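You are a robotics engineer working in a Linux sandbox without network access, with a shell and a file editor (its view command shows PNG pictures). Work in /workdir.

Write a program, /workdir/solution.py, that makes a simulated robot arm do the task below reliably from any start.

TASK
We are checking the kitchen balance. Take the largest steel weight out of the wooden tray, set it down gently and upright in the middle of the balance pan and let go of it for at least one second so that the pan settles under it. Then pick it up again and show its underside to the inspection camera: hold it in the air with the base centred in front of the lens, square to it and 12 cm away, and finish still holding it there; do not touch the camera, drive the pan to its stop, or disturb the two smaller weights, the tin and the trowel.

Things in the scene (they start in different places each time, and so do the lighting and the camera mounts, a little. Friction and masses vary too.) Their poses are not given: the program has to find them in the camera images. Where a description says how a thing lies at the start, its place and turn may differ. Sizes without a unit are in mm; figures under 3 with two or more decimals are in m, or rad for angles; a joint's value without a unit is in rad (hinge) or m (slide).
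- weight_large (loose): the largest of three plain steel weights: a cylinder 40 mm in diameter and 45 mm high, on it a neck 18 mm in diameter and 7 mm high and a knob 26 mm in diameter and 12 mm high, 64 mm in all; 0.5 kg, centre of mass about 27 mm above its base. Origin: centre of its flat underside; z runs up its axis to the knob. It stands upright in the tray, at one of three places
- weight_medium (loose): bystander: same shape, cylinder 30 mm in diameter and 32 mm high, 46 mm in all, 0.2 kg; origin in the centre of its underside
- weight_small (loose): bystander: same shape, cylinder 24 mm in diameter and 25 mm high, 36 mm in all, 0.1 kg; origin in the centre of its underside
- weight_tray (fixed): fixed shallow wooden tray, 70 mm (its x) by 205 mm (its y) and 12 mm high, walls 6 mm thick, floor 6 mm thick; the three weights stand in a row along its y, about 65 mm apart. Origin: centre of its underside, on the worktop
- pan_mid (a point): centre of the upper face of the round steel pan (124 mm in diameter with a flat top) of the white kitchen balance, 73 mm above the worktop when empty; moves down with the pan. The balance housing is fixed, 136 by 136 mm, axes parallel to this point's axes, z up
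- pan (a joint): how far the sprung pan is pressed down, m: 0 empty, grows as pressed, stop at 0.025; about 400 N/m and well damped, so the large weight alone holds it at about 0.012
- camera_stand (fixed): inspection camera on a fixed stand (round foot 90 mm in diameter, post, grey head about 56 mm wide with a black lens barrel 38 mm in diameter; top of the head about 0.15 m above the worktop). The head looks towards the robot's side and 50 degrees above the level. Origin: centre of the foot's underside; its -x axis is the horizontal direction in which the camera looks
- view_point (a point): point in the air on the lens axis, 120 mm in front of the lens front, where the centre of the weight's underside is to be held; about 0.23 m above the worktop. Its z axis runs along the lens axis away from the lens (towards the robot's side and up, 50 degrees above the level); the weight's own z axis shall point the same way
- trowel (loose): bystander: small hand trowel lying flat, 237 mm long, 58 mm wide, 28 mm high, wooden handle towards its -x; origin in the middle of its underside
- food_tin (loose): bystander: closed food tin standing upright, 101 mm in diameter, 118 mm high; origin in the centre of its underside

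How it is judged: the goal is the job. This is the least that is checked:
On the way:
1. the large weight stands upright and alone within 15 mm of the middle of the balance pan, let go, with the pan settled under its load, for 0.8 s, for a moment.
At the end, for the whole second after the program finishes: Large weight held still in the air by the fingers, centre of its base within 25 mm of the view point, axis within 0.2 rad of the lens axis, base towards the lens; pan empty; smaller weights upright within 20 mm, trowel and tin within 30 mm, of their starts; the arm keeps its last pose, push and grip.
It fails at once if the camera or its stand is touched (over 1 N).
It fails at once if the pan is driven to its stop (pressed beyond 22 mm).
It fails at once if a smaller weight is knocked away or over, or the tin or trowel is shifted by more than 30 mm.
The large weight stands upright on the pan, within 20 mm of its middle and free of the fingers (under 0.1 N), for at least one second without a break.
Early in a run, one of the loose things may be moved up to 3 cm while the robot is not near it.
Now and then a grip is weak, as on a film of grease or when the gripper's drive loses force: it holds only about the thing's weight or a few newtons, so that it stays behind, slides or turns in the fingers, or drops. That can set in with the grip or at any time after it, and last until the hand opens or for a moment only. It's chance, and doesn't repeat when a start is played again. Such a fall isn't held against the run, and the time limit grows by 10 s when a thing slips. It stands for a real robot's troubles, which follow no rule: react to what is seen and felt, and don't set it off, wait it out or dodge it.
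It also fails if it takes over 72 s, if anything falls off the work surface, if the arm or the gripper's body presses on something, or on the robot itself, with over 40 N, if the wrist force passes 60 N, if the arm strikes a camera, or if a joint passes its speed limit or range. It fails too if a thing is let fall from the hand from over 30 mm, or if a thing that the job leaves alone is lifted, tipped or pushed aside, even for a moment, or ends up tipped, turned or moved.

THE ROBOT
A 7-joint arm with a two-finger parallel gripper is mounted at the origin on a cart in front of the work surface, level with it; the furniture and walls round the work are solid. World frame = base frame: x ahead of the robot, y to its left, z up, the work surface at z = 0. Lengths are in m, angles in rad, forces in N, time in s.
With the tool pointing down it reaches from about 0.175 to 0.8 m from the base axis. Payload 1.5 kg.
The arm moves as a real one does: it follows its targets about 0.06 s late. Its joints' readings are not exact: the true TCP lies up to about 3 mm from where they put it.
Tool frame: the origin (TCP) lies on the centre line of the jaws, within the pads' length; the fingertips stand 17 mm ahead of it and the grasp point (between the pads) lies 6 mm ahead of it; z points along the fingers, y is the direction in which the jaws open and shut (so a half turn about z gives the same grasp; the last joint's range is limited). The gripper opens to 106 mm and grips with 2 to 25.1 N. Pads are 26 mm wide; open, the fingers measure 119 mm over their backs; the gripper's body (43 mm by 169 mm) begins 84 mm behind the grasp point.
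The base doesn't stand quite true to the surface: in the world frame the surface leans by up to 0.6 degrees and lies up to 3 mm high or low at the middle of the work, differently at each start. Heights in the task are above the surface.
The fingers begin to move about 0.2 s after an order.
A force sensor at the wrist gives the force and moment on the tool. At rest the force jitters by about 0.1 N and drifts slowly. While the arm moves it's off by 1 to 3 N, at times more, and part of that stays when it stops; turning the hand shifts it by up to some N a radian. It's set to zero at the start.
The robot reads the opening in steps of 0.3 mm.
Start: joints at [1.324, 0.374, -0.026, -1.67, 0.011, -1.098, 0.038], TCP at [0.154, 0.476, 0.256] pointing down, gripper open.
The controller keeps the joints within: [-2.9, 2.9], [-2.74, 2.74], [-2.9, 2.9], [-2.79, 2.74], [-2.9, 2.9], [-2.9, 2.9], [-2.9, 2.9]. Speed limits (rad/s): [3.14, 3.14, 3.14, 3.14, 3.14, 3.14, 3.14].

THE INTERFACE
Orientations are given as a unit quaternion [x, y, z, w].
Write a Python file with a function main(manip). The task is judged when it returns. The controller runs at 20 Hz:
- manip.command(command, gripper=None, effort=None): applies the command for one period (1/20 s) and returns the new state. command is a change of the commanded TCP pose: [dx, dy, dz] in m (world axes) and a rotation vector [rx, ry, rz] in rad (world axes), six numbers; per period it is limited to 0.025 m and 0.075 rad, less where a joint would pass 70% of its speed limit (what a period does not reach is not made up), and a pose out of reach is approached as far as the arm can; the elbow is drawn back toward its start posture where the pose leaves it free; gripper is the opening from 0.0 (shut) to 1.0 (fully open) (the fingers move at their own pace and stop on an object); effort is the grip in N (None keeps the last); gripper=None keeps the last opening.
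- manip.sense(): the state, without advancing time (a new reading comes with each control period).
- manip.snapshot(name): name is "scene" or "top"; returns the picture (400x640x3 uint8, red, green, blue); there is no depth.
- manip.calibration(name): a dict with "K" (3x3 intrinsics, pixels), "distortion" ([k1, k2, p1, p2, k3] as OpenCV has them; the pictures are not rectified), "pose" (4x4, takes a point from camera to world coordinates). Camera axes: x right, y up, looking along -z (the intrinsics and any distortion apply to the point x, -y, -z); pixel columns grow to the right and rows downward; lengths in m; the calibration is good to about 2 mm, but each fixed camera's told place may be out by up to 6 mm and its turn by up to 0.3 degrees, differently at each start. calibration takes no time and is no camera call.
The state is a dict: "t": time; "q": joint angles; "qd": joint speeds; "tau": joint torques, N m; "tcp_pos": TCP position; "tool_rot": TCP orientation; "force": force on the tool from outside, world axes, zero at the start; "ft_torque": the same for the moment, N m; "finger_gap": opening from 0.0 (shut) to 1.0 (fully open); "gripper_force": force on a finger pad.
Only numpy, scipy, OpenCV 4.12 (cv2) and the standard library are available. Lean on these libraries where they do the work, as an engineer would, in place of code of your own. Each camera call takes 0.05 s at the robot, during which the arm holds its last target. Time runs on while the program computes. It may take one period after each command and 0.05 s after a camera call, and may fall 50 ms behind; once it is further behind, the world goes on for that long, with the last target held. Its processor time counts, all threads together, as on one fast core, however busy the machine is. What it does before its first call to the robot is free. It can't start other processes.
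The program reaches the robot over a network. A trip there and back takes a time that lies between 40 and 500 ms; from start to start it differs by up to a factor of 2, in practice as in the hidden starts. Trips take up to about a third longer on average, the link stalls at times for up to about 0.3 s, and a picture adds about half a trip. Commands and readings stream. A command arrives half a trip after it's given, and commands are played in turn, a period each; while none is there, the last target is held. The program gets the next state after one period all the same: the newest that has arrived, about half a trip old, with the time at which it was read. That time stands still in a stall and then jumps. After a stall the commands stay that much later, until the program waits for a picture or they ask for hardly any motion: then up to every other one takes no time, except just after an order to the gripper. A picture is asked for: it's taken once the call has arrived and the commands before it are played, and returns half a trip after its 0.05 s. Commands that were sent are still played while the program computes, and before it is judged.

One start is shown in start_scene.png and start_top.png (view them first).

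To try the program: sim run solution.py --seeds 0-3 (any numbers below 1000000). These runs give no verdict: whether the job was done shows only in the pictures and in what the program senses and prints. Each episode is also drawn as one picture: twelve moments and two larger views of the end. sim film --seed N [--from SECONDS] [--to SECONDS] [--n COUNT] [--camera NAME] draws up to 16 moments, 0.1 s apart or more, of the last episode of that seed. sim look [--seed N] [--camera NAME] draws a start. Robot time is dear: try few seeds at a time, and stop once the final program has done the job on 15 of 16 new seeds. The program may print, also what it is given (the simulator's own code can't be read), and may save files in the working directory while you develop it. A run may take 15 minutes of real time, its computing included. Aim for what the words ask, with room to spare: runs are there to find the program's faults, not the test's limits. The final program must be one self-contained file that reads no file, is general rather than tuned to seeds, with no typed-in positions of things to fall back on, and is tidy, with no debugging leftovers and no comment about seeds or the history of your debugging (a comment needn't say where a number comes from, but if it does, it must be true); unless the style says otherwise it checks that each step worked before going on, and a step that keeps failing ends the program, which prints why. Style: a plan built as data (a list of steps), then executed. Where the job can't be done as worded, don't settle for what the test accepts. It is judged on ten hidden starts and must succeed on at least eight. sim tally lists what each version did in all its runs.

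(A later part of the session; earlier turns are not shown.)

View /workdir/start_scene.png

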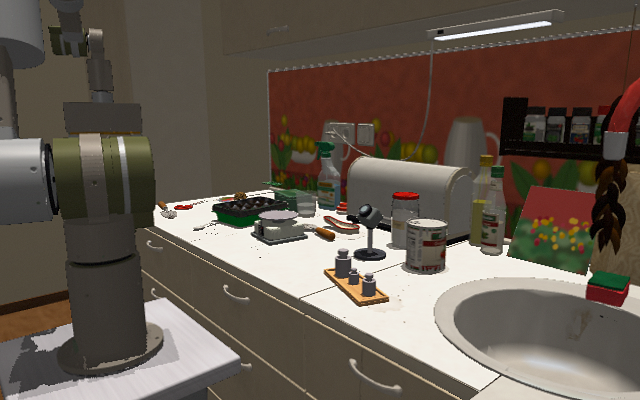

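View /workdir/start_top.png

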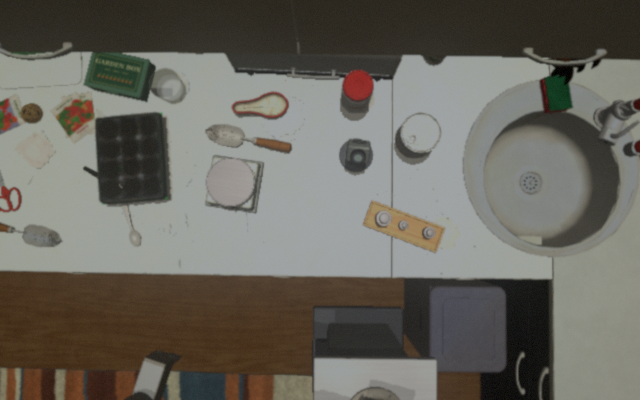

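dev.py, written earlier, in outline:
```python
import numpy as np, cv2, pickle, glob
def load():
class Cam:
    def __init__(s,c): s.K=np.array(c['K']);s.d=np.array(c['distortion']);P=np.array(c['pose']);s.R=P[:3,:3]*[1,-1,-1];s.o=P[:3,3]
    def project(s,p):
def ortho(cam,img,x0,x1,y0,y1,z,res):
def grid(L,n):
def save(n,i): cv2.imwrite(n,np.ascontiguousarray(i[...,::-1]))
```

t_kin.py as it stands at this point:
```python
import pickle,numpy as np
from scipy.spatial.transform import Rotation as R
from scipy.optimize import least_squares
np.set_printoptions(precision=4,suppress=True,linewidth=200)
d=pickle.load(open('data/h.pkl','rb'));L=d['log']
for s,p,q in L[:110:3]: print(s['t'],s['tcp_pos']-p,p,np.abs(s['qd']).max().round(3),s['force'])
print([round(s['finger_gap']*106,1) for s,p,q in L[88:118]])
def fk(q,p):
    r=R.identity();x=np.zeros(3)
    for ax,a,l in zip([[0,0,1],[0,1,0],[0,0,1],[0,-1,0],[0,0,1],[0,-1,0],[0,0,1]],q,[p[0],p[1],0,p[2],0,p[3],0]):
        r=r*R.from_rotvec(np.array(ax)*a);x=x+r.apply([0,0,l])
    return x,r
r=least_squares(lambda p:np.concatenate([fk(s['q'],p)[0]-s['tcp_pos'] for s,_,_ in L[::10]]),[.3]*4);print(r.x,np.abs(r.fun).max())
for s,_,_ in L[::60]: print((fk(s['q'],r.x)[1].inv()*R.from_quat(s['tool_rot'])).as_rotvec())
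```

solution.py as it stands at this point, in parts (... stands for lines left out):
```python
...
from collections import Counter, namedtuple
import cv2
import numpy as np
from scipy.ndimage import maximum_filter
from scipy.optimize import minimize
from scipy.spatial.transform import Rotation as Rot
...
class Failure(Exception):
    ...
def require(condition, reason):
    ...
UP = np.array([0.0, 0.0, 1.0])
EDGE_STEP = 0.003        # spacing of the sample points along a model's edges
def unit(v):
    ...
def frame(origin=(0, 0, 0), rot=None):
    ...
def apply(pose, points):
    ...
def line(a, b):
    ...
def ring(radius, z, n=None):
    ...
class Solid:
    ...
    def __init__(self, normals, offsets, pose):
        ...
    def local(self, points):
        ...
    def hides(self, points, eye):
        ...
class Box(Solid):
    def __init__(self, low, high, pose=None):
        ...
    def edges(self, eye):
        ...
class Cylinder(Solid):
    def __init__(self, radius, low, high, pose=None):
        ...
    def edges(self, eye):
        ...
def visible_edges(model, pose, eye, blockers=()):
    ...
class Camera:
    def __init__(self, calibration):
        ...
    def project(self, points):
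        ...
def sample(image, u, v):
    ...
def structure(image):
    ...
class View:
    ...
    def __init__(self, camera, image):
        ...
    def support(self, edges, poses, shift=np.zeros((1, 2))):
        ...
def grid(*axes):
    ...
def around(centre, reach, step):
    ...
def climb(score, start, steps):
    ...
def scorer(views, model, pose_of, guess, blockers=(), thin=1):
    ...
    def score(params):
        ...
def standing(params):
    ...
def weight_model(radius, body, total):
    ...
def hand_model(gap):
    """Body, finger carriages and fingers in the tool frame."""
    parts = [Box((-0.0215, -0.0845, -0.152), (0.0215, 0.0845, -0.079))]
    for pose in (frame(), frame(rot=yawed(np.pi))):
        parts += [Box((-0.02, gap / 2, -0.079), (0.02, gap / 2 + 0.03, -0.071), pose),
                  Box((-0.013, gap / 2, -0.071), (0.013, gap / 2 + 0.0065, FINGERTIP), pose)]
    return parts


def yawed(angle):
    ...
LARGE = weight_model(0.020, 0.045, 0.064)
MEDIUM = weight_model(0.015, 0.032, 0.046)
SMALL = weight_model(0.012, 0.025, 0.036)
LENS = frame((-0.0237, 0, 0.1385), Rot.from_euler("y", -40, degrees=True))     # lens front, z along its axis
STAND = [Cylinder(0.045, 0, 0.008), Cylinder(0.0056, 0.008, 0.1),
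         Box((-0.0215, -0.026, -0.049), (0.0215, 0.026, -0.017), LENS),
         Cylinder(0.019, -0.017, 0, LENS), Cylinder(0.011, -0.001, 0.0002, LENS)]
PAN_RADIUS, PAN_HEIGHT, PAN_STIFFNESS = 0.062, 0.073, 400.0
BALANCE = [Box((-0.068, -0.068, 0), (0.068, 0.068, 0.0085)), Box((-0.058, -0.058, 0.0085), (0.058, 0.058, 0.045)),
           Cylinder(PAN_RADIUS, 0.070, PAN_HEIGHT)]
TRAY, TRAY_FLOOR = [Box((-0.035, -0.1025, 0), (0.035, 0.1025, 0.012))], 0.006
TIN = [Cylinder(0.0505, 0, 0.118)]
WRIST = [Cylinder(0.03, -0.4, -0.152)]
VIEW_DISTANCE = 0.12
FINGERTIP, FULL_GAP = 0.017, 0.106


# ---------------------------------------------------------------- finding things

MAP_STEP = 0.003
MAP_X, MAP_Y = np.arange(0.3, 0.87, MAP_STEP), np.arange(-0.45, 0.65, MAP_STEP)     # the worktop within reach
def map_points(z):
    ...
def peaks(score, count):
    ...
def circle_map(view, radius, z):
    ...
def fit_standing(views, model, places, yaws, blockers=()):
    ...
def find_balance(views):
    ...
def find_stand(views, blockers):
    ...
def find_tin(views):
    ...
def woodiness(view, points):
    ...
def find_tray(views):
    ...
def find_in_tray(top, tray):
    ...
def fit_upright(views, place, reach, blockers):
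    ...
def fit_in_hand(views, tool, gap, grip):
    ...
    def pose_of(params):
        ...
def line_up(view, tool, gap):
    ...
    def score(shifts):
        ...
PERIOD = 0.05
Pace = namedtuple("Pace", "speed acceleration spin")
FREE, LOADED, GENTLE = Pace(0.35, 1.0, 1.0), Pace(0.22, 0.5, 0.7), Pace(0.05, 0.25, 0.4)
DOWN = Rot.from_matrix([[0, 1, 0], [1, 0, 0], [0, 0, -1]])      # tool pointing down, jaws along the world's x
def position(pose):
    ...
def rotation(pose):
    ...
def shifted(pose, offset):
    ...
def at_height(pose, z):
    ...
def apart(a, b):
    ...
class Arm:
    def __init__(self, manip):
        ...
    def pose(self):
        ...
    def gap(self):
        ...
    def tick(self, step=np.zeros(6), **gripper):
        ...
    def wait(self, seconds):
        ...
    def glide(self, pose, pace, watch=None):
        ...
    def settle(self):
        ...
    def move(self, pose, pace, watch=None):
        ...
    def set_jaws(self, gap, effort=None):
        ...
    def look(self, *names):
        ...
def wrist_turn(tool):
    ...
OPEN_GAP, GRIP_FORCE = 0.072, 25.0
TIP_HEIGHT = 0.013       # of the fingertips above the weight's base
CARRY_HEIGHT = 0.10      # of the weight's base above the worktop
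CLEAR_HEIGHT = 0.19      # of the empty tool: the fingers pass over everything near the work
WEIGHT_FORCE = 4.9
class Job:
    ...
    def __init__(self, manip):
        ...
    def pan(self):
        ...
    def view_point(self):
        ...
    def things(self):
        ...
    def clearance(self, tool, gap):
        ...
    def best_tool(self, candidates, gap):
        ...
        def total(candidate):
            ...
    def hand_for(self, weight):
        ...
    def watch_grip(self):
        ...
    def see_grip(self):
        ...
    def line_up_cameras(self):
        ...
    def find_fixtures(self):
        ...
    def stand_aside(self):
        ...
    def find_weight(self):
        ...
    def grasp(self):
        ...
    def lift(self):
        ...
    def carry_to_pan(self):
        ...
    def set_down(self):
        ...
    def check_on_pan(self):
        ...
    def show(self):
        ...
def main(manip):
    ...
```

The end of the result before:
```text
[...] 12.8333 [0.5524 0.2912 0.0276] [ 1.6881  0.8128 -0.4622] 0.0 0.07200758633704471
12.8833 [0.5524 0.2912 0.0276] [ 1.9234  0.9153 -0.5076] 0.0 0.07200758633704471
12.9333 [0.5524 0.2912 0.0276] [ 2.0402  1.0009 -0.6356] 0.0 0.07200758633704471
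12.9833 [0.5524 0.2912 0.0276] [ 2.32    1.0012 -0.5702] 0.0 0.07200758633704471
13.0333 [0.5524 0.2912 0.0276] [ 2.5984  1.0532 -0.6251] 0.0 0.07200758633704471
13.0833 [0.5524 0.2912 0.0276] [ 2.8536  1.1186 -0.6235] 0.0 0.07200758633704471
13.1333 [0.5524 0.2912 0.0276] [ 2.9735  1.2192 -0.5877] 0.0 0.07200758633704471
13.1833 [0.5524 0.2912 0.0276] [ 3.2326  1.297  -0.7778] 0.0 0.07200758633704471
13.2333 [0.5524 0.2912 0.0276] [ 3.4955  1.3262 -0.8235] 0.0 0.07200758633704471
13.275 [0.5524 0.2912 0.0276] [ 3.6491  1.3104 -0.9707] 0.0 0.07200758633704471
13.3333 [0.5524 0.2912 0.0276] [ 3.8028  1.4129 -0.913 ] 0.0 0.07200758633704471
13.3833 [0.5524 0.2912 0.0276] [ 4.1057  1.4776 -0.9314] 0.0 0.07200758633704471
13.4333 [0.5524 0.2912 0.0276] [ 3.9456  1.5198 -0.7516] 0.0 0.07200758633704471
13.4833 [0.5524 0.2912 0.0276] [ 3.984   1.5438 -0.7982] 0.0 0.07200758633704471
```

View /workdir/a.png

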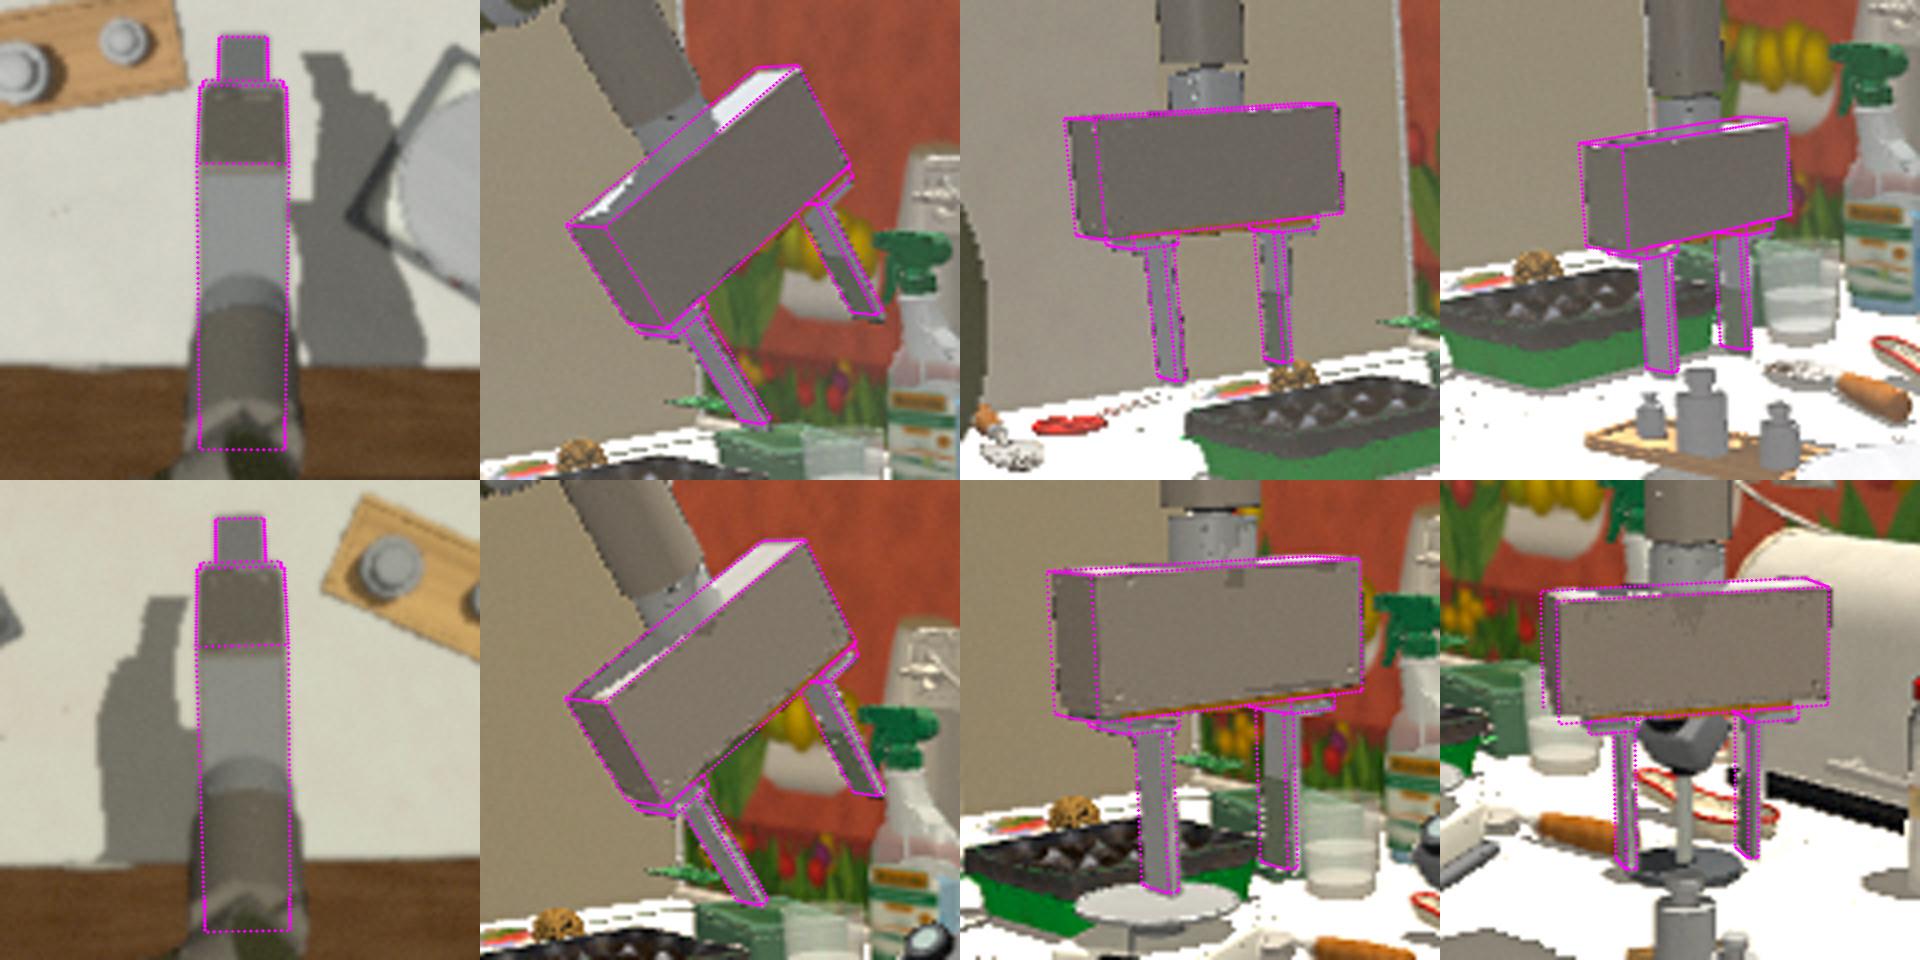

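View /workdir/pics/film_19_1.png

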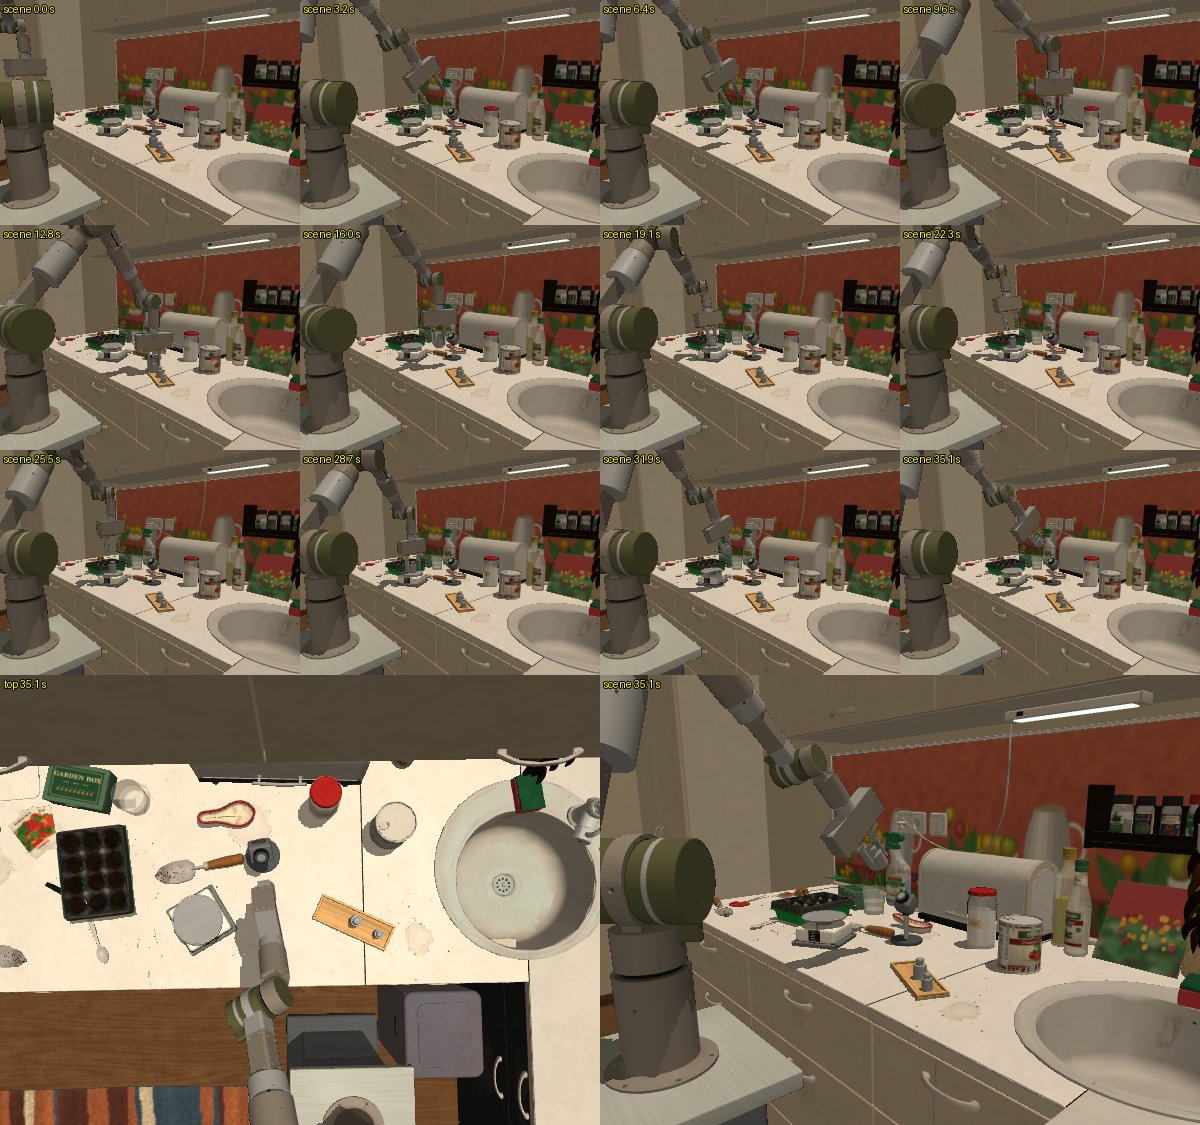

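```bash
cd /workdir; cat > t2.py <<'E'
import dev,pickle,sys
from solution import *
np.set_printoptions(precision=2,suppress=True,linewidth=200)
I=[]
for tag in ('15862','31685'):
    d=pickle.load(open(f'data/r_{tag}.pkl','rb'))
    for k,(n,im,s) in enumerate(d['shots']):
        if k<2: continue
        T=frame(s['tcp_pos'],Rot.from_quat(s['tool_rot']));v=View(Camera(d['cal'][n]),im);g=s['finger_gap']*.106
        q=line_up(v,T,g);print(tag,k,n,s['tcp_pos'],v.camera.shift,round(q,2))
        if tag=='15862' and k in(2,3,6): I+=[dev.draw(v,[(hand_model(g),T)],7,48,1.6)]
        if tag=='15862' and k in(2,3,6): J=globals().setdefault('J',[]);J+=[dev.draw(v,[([Box((0,0,-.065),(.0001,.0001,-.0649))],T)],7,48,1.6)]
dev.save('a.png',dev.grid(I+J,3))
E
python3 t2.py
```

View /workdir/a.png

```text
15862 2 top [0.5  0.14 0.24] [-1.45 -0.81] 0.51
15862 3 scene [0.5  0.14 0.24] [-0.03 -4.72] 0.32
15862 4 top [0.37 0.29 0.19] [-2.32 -2.2 ] 0.43
15862 5 scene [0.37 0.29 0.19] [ 0.83 -3.8 ] 0.28
15862 6 scene [0.55 0.29 0.09] [ 0.67 -3.44] 0.31
15862 7 top [0.55 0.29 0.03] [-1.59 -1.99] 0.44
15862 8 scene [0.55 0.29 0.03] [ 0.89 -3.34] 0.27
15862 9 top [0.37 0.29 0.19] [-2.51 -1.18] 0.42
15862 10 scene [0.37 0.29 0.19] [ 0.76 -3.88] 0.3
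31685 2 top [0.51 0.14 0.24] [-3.99  3.03] 0.5
31685 3 scene [0.51 0.14 0.24] [-0.19 -2.1 ] 0.39
31685 4 top [0.37 0.05 0.19] [-3.92  1.6 ] 0.39
31685 5 scene [0.37 0.05 0.19] [ 0.53 -3.51] 0.34
31685 6 scene [0.55 0.05 0.09] [ 0.41 -1.61] 0.38
31685 7 scene [0.54 0.38 0.12] [-0.21 -2.23] 0.3
31685 8 top [0.36 0.38 0.19] [-4.42  1.59] 0.45
31685 9 scene [0.36 0.38 0.19] [ 0.11 -1.82] 0.35
31685 10 scene [0.54 0.38 0.15] [-0.14 -1.78] 0.31
31685 11 scene [0.59 0.2  0.24] [-0.6  -1.85] 0.33
31685 12 scene [0.59 0.2  0.24] [-0.6  -1.93] 0.33
31685 13 top [0.59 0.2  0.24] [-3.02  4.88] 0.43
31685 14 scene [0.59 0.2  0.24] [-0.59 -1.83] 0.33
```

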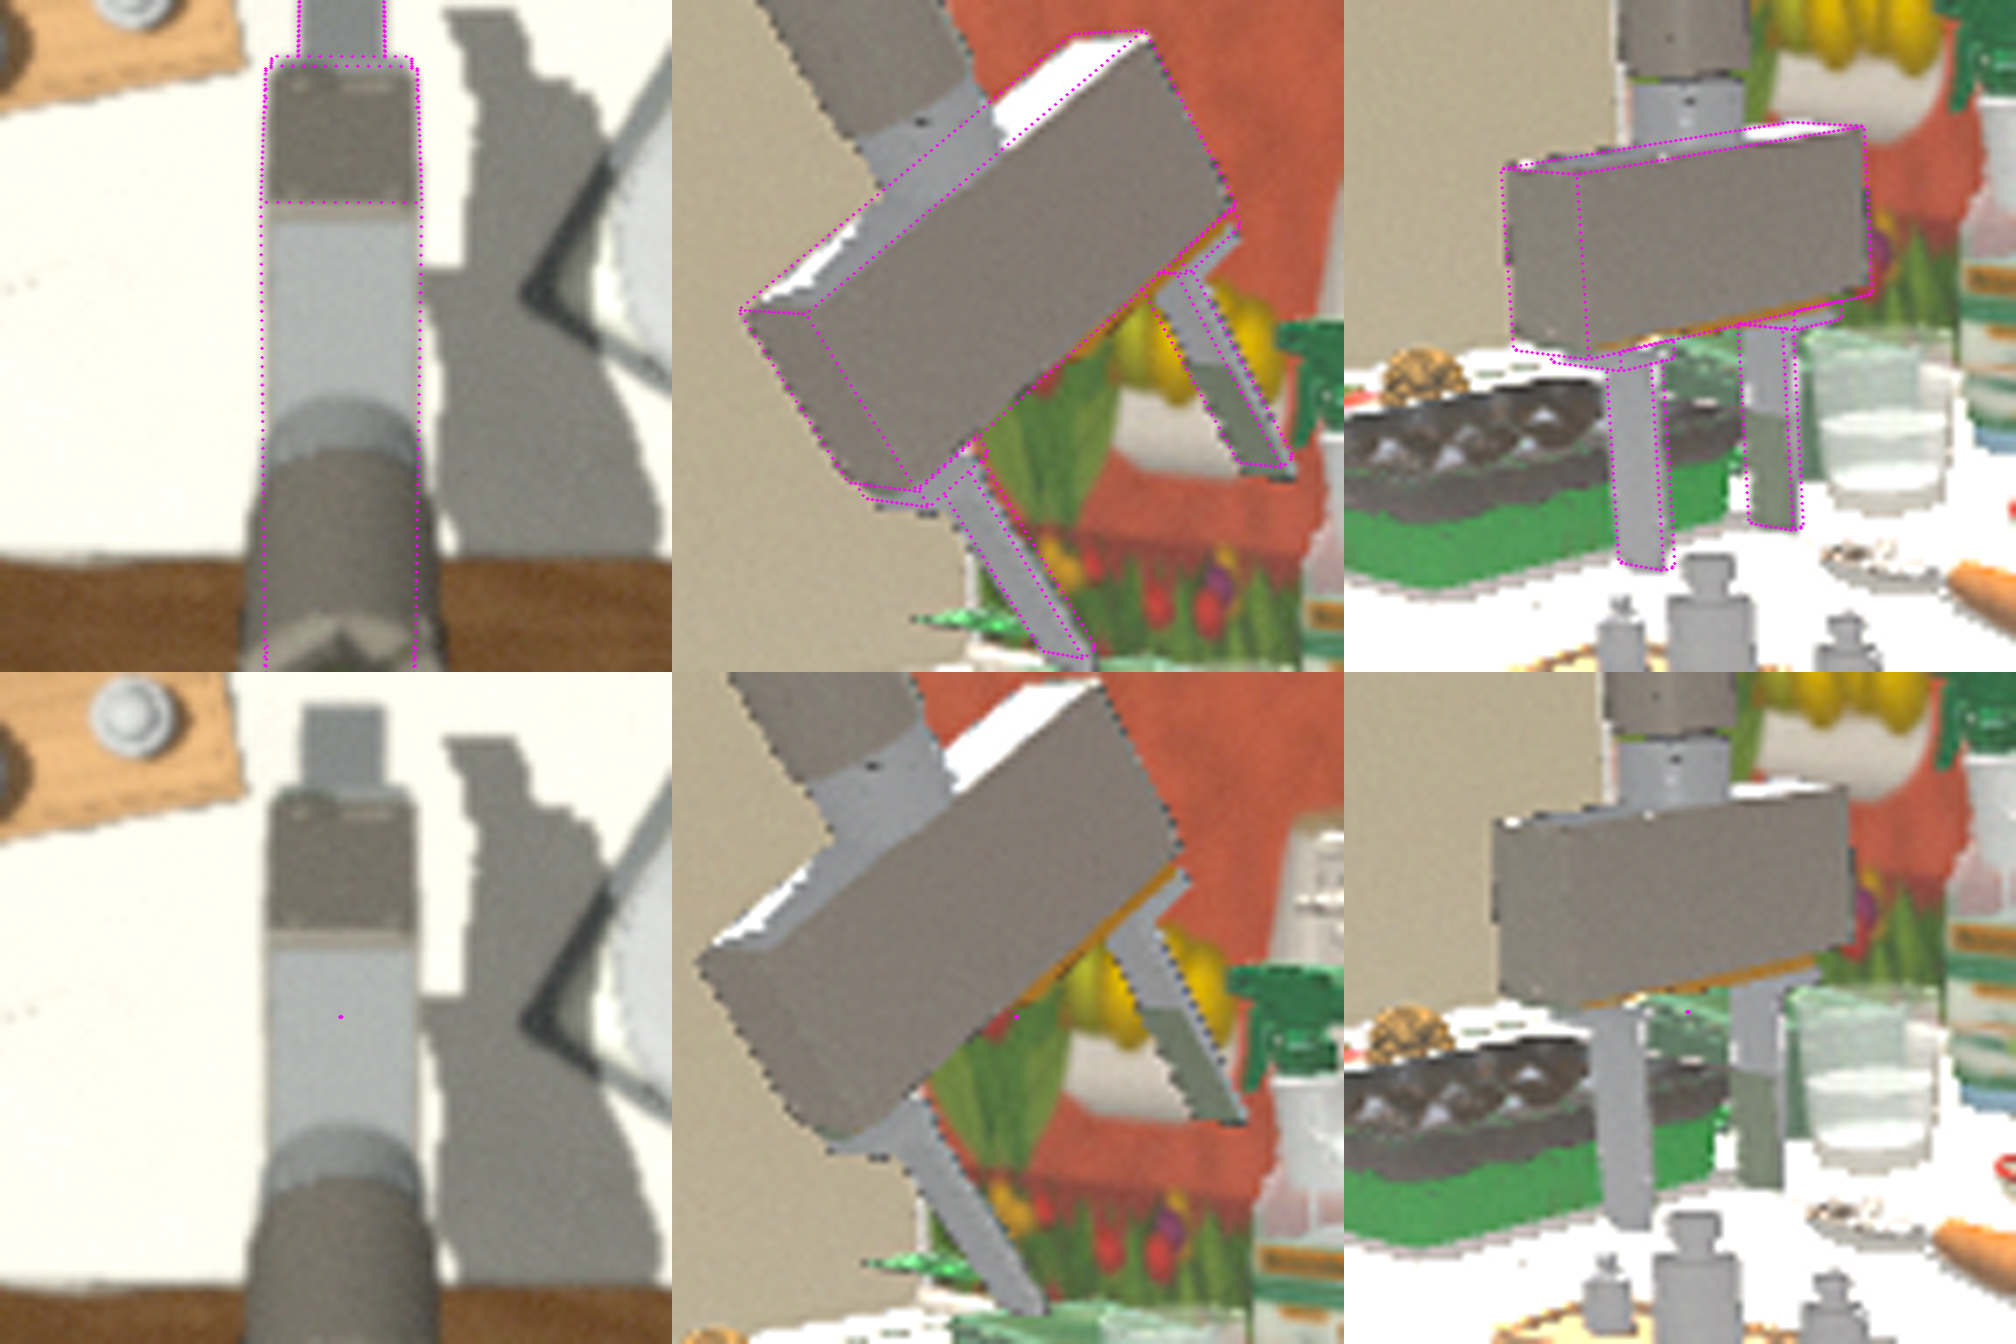

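```bash
cd /workdir; cat > t3.py <<'E'
import dev,pickle,sys
from solution import *
np.set_printoptions(precision=4,suppress=True,linewidth=200)
S=[]
for tag in ('15862','31685'):
    d=pickle.load(open(f'data/r_{tag}.pkl','rb'))
    for k,(n,im,s) in enumerate(d['shots']):
        if k<2 or (n=='top' and k!=2) or k in(12,14): continue
        S.append((View(Camera(d['cal'][n]),im),frame(s['tcp_pos'],Rot.from_quat(s['tool_rot'])),s['finger_gap']*.106,tag+n))
d=pickle.load(open('data/h.pkl','rb'))
for k,(a,b,s) in enumerate(d['shots']):
    for n,im in(('top',a),('scene',b)):
        if k>=(5 if n=='top' else 1): S.append((View(Camera(d['cal'][n]),im),frame(s['tcp_pos'],Rot.from_quat(s['tool_rot'])),s['finger_gap']*.106,'h'+n))
def hand(gap,p):
    parts=[Box((-p[0],-p[1],p[2]),(p[0],p[1],p[3])),Box((-p[4],-p[9],p[3]),(p[4],p[9],p[5]))]
    for pose in (frame(), frame(rot=yawed(np.pi))):
        parts += [Box((-p[6], gap / 2, p[5]), (p[6], gap / 2 + p[7], p[8]), pose),
                  Box((-0.013, gap / 2, p[8]), (0.013, gap / 2 + 0.0065, FINGERTIP), pose)]
    return parts
p=np.array([.021,.084,-.155,-.083,.015,-.078,.015,.03,-.073,.08])
def E(v,T,g,p): return visible_edges(hand(g,p),T,v.camera.eye,[(WRIST,T)])
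for it in range(4):
    sh=[]
    for v,T,g,n in S:
        e=E(v,T,g,p);sc=lambda s:v.support(e,T[None],s).mean(1);G=grid(around(0,7,.5),around(0,7,.5));s,q=climb(sc,G[sc(G).argmax()],[.3,.3]);sh.append(s)
        if it==3: print(n,position(T),s.round(2),round(q,2))
    if it==3: break
    def tot(p,dz):
        return sum(v.support(E(v,T,g,p),T[None],s[None]).sum() for (v,T,g,n),s in zip(S,sh))
    for j in range(10):
        c=around(0,.004,.001);t=[tot(p+np.eye(10)[j]*x,0) for x in c];p[j]+=c[np.argmax(t)]
        if it==2: print(j,np.round(np.array(t)-max(t)))
    print(p,flush=True)
I=[]
for i in (0,1,3,len(S)-1,len(S)-2,len(S)-5):
    v,T,g,n=S[i];v.camera.shift=sh[i];I.append(dev.draw(v,[(hand(g,p),T)],6,55,1.6))
dev.save('a.png',dev.grid(I,3))
E
time python3 t3.py
```

View /workdir/a.png

```text
[ 0.02   0.084 -0.154 -0.084  0.019 -0.079  0.019  0.029 -0.075  0.084]
[ 0.02   0.084 -0.154 -0.084  0.021 -0.083  0.021  0.032 -0.078  0.085]
0 [-444. -322. -193.  -89.    0. -150. -289. -531. -818.]
1 [-360. -229. -135.  -75.   -5.    0.  -60. -141. -287.]
2 [-411. -269. -116.  -18.    0.   -7.  -16.  -67. -183.]
3 [-693. -476. -229.  -93.    0.  -53. -343. -438. -520.]
4 [-567. -388. -218. -138.    0.  -10.  -57. -117. -195.]
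5 [-471. -324. -223.    0.   -5. -130. -213. -285. -305.]
6 [-235. -171. -104.  -63.  -15.    0.  -16.  -28.  -40.]
7 [-103.  -62.  -59.  -40.    0.  -11.  -23.   -3.  -21.]
8 [-145. -106.  -85.  -46.    0.  -19.  -38.  -36.  -85.]
9 [-144. -122.  -67.  -28.    0.  -25.  -28.  -32.  -61.]
[ 0.02   0.085 -0.154 -0.084  0.021 -0.084  0.022  0.032 -0.078  0.085]
15862top [0.5015 0.1446 0.2399] [-1.31 -1.58] 0.51
15862scene [0.5015 0.1446 0.2399] [ 0.78 -3.41] 0.34
15862scene [0.3701 0.2898 0.1904] [ 0.81 -3.61] 0.31
15862scene [0.551  0.2908 0.0887] [ 0.55 -2.92] 0.34
15862scene [0.5524 0.2912 0.0276] [ 0.95 -3.14] 0.29
15862scene [0.3714 0.2905 0.1898] [ 0.71 -3.74] 0.32
31685top [0.5132 0.1429 0.24  ] [-4.16  2.16] 0.51
31685scene [0.5132 0.1429 0.24  ] [ 0.13 -1.52] 0.38
31685scene [0.3712 0.0472 0.1901] [ 0.81 -1.64] 0.38
31685scene [0.5487 0.0459 0.093 ] [ 0.43 -2.1 ] 0.4
31685scene [0.5396 0.3769 0.1241] [-0.17 -1.85] 0.33
31685scene [0.3592 0.3774 0.1899] [ 0.24 -0.15] 0.38
31685scene [0.5422 0.3755 0.1478] [-0.16 -1.88] 0.35
31685scene [0.5851 0.1996 0.2449] [-0.18 -1.57] 0.33
hscene [0.4019 0.0029 0.1225] [-2.25 -1.78] 0.37
hscene [0.4019 0.0028 0.1225] [-1.78 -1.62] 0.41
hscene [0.4019 0.0028 0.1226] [-2.77 -1.87] 0.37
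hscene [0.4018 0.0028 0.1225] [-2.22 -1.6 ] 0.35
htop [0.4218 0.0028 0.2024] [-0.91 -2.1 ] 0.38
hscene [0.4218 0.0028 0.2024] [-2.82 -1.51] 0.34
htop [0.4519 0.0029 0.2625] [-0.96 -1.75] 0.44
hscene [0.4519 0.0029 0.2625] [-2.65 -1.71] 0.37
/workdir/solution.py:34: RuntimeWarning: invalid value encountered in divide
  return v / np.linalg.norm(v, axis=-1, keepdims=True)

real	0m23.832s
user	0m24.297s
sys	0m0.128s
```

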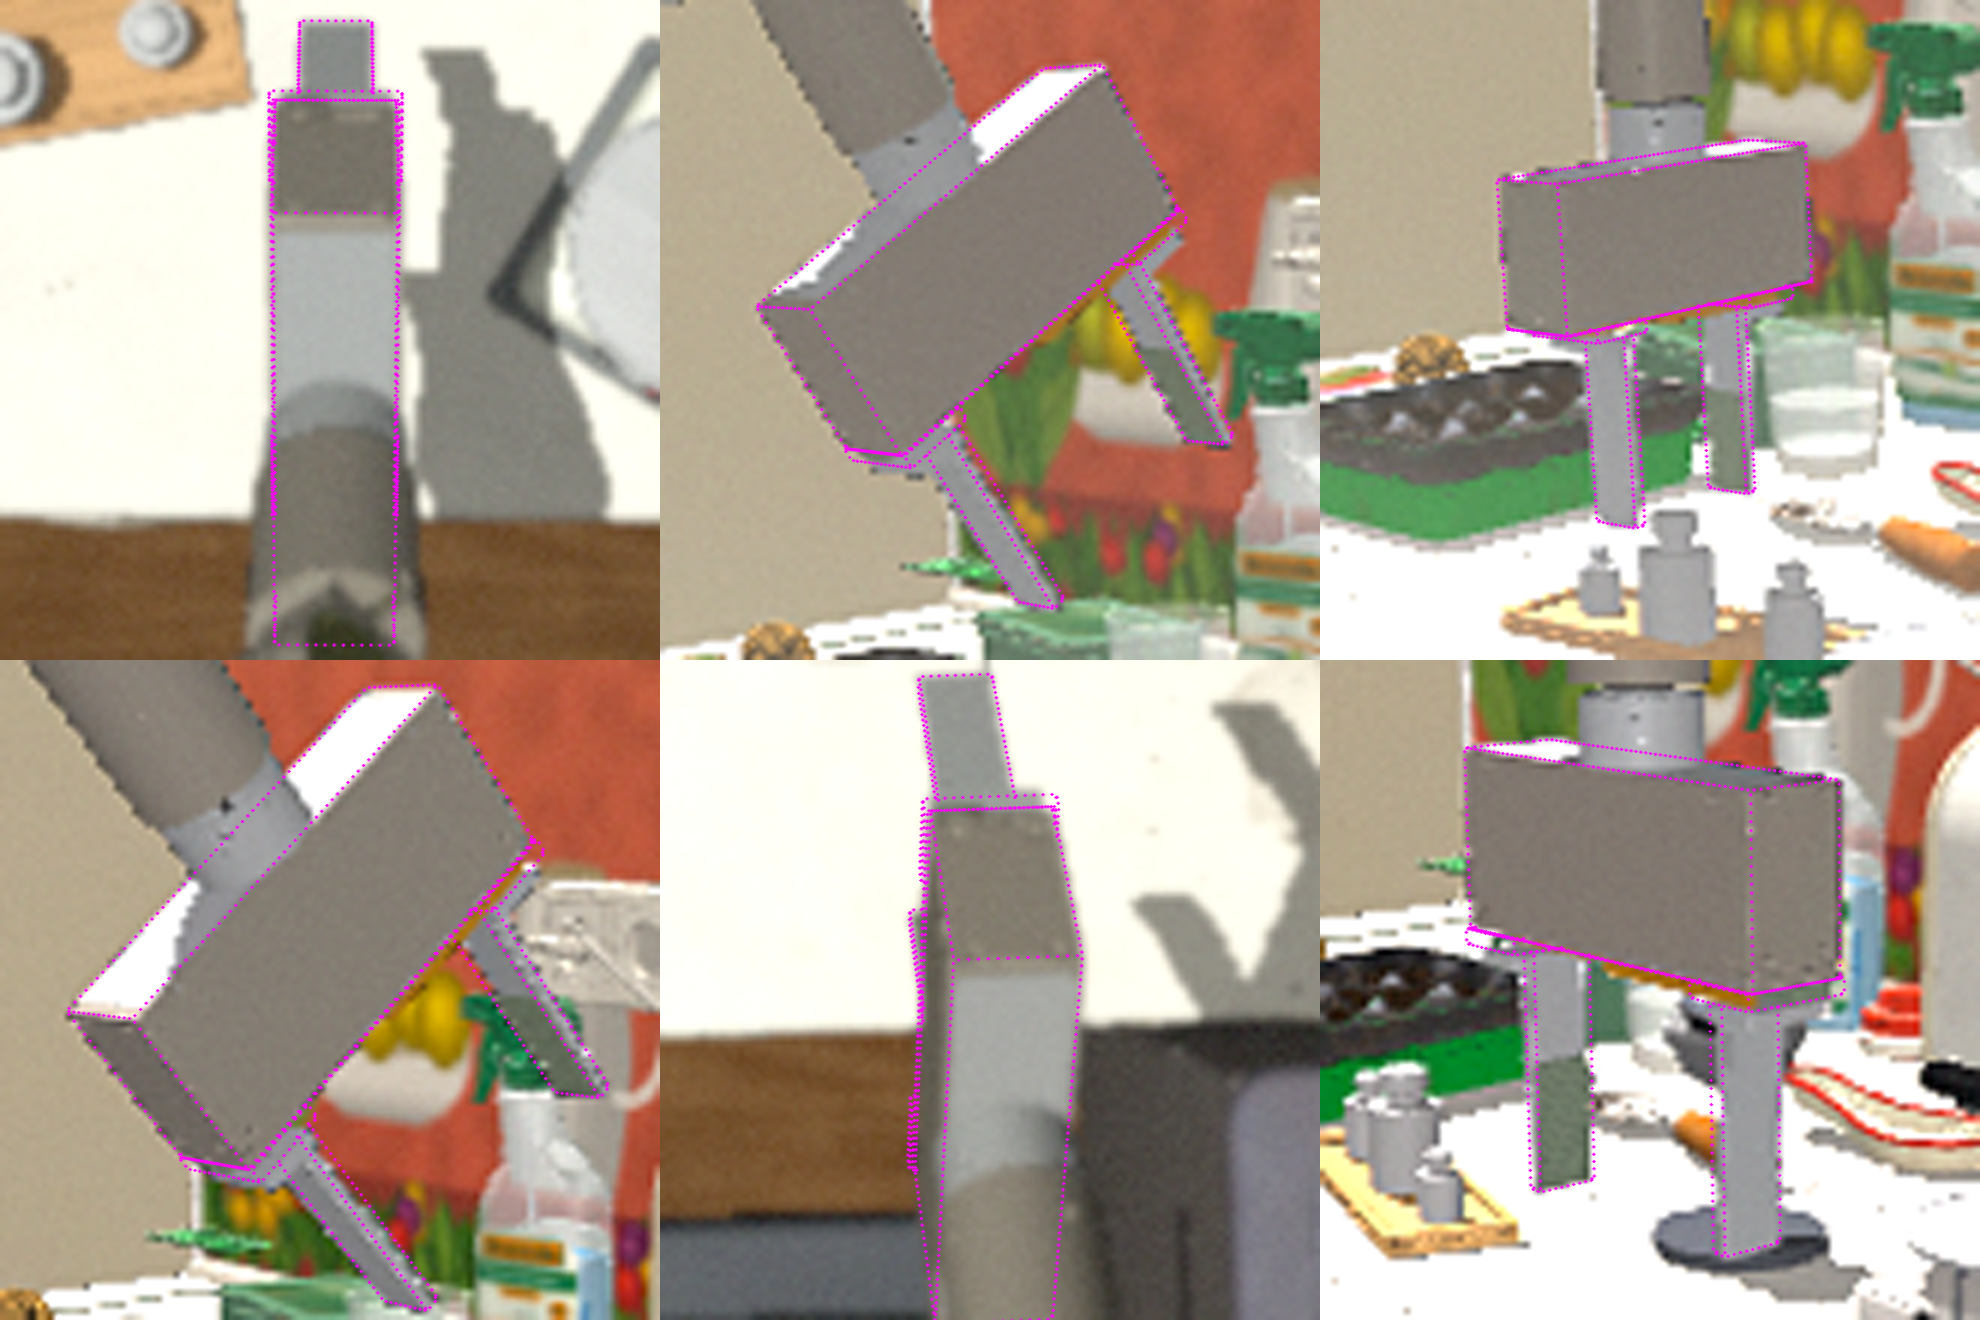

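```bash
cd /workdir; python3 - <<'E'
s=open('solution.py').read()
s=s.replace("Box((-0.0215, -0.0845, -0.152), (0.0215, 0.0845, -0.079))","Box((-0.0205, -0.0845, -0.1545), (0.0205, 0.0845, -0.084))")
s=s.replace("Box((-0.02, gap / 2, -0.079), (0.02, gap / 2 + 0.03, -0.071), pose)","Box((-0.0205, gap / 2, -0.084), (0.0205, gap / 2 + 0.031, -0.077), pose)")
s=s.replace("Box((-0.013, gap / 2, -0.071)","Box((-0.013, gap / 2, -0.077)").replace("-0.4, -0.152","-0.4, -0.1545")
open('solution.py','w').write(s)
E
cat > t4.py <<'E'
import dev,pickle,sys
from solution import *
np.set_printoptions(precision=4,suppress=True,linewidth=200)
I=[]
for tag in ('15862','31685'):
    d=pickle.load(open(f'data/r_{tag}.pkl','rb'))
    C={n:Camera(c) for n,c in d['cal'].items()}
    V=[(View(C[n],im),frame(s['tcp_pos'],Rot.from_quat(s['tool_rot'])),s['finger_gap']*.106) for n,im,s in d['shots']]
    line_up(*V[2]);line_up(*V[3]);print(C['top'].shift,C['scene'].shift)
    ref=[V[0][0],V[1][0]]
    b=find_balance(ref)[0];tr=find_tray(ref)[0];st=find_stand(ref,[])[0];print(position(b),position(tr),position(st))
    w=find_in_tray(V[4][0],tr)[0]
    print('w',position(fit_upright([V[4][0],V[5][0]],position(w[0]),.002,[(TRAY,tr)])[0]))
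    line_up(*V[6]);print(C['scene'].shift)
    W=fit_upright([V[4][0],V[6][0]],position(w[0]),.002,[(TRAY,tr)])[0];print('w',position(W))
    I.append(dev.draw(V[6][0],[(LARGE,W),(TRAY,tr),(hand_model(V[6][2]),V[6][1])],8,30,1))
    if tag=='15862': I.append(dev.draw(V[8][0],[(LARGE,W),(TRAY,tr),(hand_model(V[8][2]),V[8][1])],8,30,1));continue
    for k in(7,11,12):
        v,T,g=V[k];line_up(v,T,g)
        G0=frame((0,0,.03),DOWN)
        G,q=fit_in_hand([v],T,g,G0);print(v.camera.shift,position(G),G[:3,2],q)
        I.append(dev.draw(v,[(LARGE,T@G),(hand_model(g),T)],8,30,1.4))
        I.append(dev.draw(v,[([Box((0,0,.032),(.0001,.0001,.0321))],T@G@frame((0,0,0)))],8,30,1.4) if 0 else dev.draw(v,[(LARGE,T@G0)],8,30,1.4))
        if k==7: print('bal',position(find_balance(ref)[0]))
dev.save('a.png',dev.grid(I,4))
E
time python3 t4.py
```

View /workdir/a.png

```text
[-1.4375 -1.5537] [ 0.8359 -3.4301]
[ 0.4747 -0.0128 -0.0006] [ 0.5539  0.2865 -0.003 ] [ 0.6879  0.1278 -0.0053]
w [0.5488 0.2909 0.0014]
[ 0.5794 -2.8658]
w [0.5466 0.2906 0.007 ]
[-4.2333  1.9857] [ 0.1434 -1.2819]
[ 0.5369  0.376  -0.0024] [ 0.5226 -0.015  -0.0026] [ 0.7014  0.2164 -0.0055]
w [0.5465 0.0454 0.0036]
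[ 0.4047 -1.9433]
w [0.5458 0.0456 0.0018]
[-0.2148 -1.6562] [0.0061 0.     0.0276] [-0.1202  0.     -0.9927] 0.3214189590437485
bal [ 0.5367  0.3764 -0.0031]
[-0.1882 -1.3998] [ 0.0009 -0.      0.0276] [-0.0907 -0.     -0.9959] 0.39410532579950697
[-0.1712 -1.2918] [0.0014 0.     0.0275] [-0.0992 -0.     -0.9951] 0.3889382918270639

real	0m2.718s
user	0m3.148s
sys	0m0.165s
```

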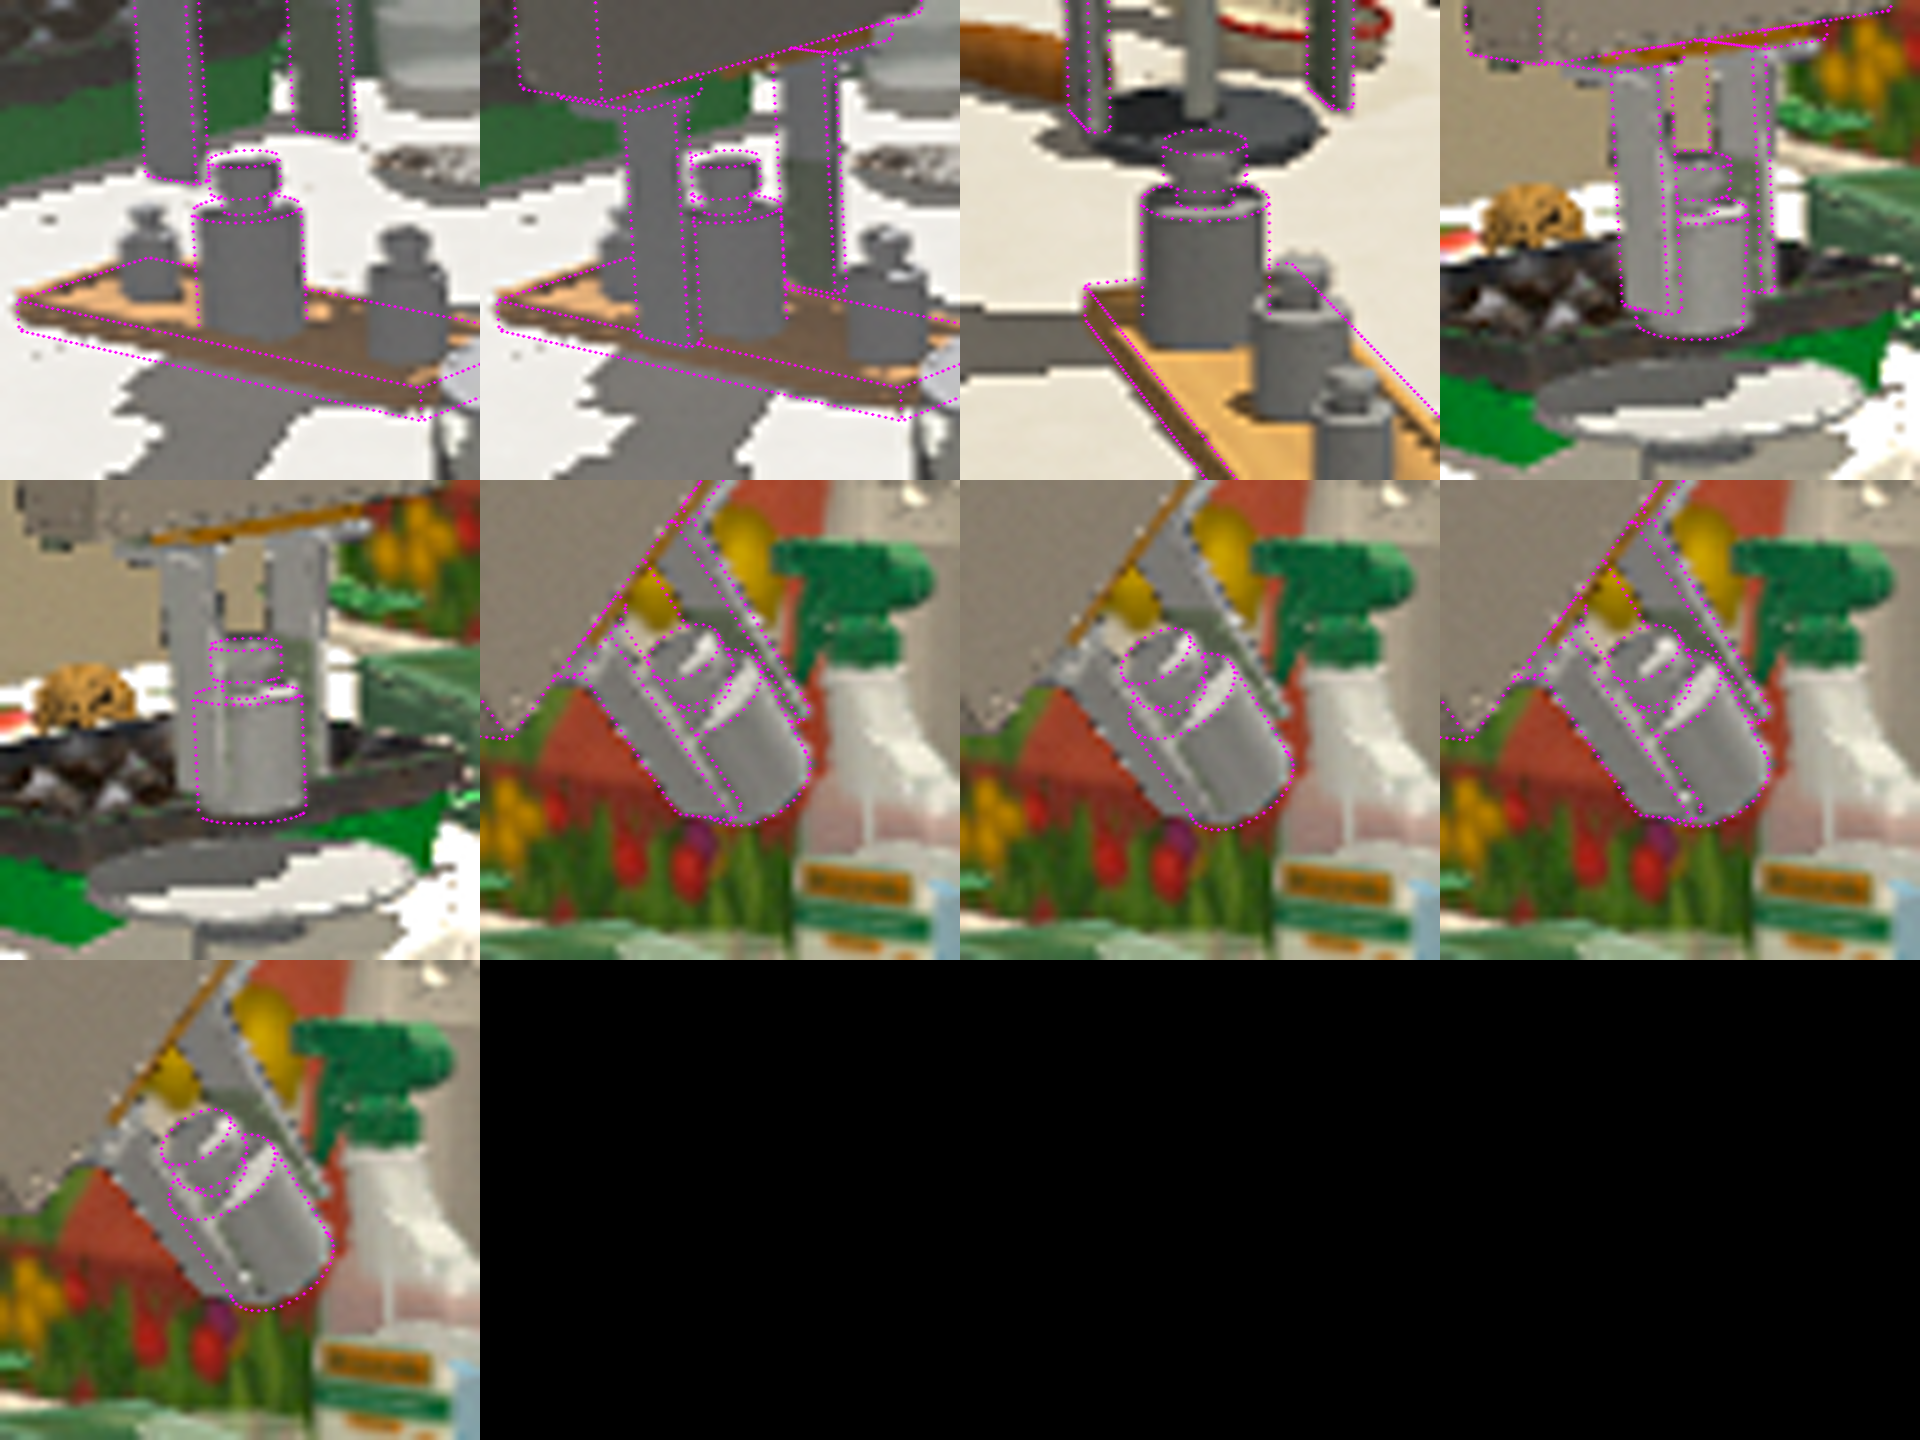

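```bash
cd /workdir; cat > t_kin.py <<'E'
import pickle,numpy as np,glob
from scipy.spatial.transform import Rotation as R
from scipy.optimize import least_squares
np.set_printoptions(precision=4,suppress=True,linewidth=200)
L=[l[0] for f in ['data/h.pkl']+glob.glob('data/r_*') for l in pickle.load(open(f,'rb'))['log']][::15]
Q=np.array([s['q'] for s in L]);P=np.array([s['tcp_pos'] for s in L])
def fk(p):
    r=R.identity(len(Q));x=0
    for i,(ax,l) in enumerate(zip([[0,0,1],[0,1,0],[0,0,1],[0,-1,0],[0,0,1],[0,-1,0],[0,0,1]],[[p[4],0,p[0]],[0,p[8],p[1]],[p[5],0,0],[p[6],0,p[2]],[0,p[9],0],[p[7],0,p[3]],[0,0,0]])):
        r=r*R.from_rotvec(np.array(ax)*Q[:,i:i+1]);x=x+r.apply(l)
    return x
r=least_squares(lambda p:(fk(p)-P).ravel(),[.3]*4+[0]*6);print(r.x,np.abs(r.fun).max())
E
python3 t_kin.py
```

```text
[ 0.268   0.4919  0.3739  0.2798 -0.009   0.0061  0.0182  0.0033  0.0405 -0.0654] 0.016612782830725592
```

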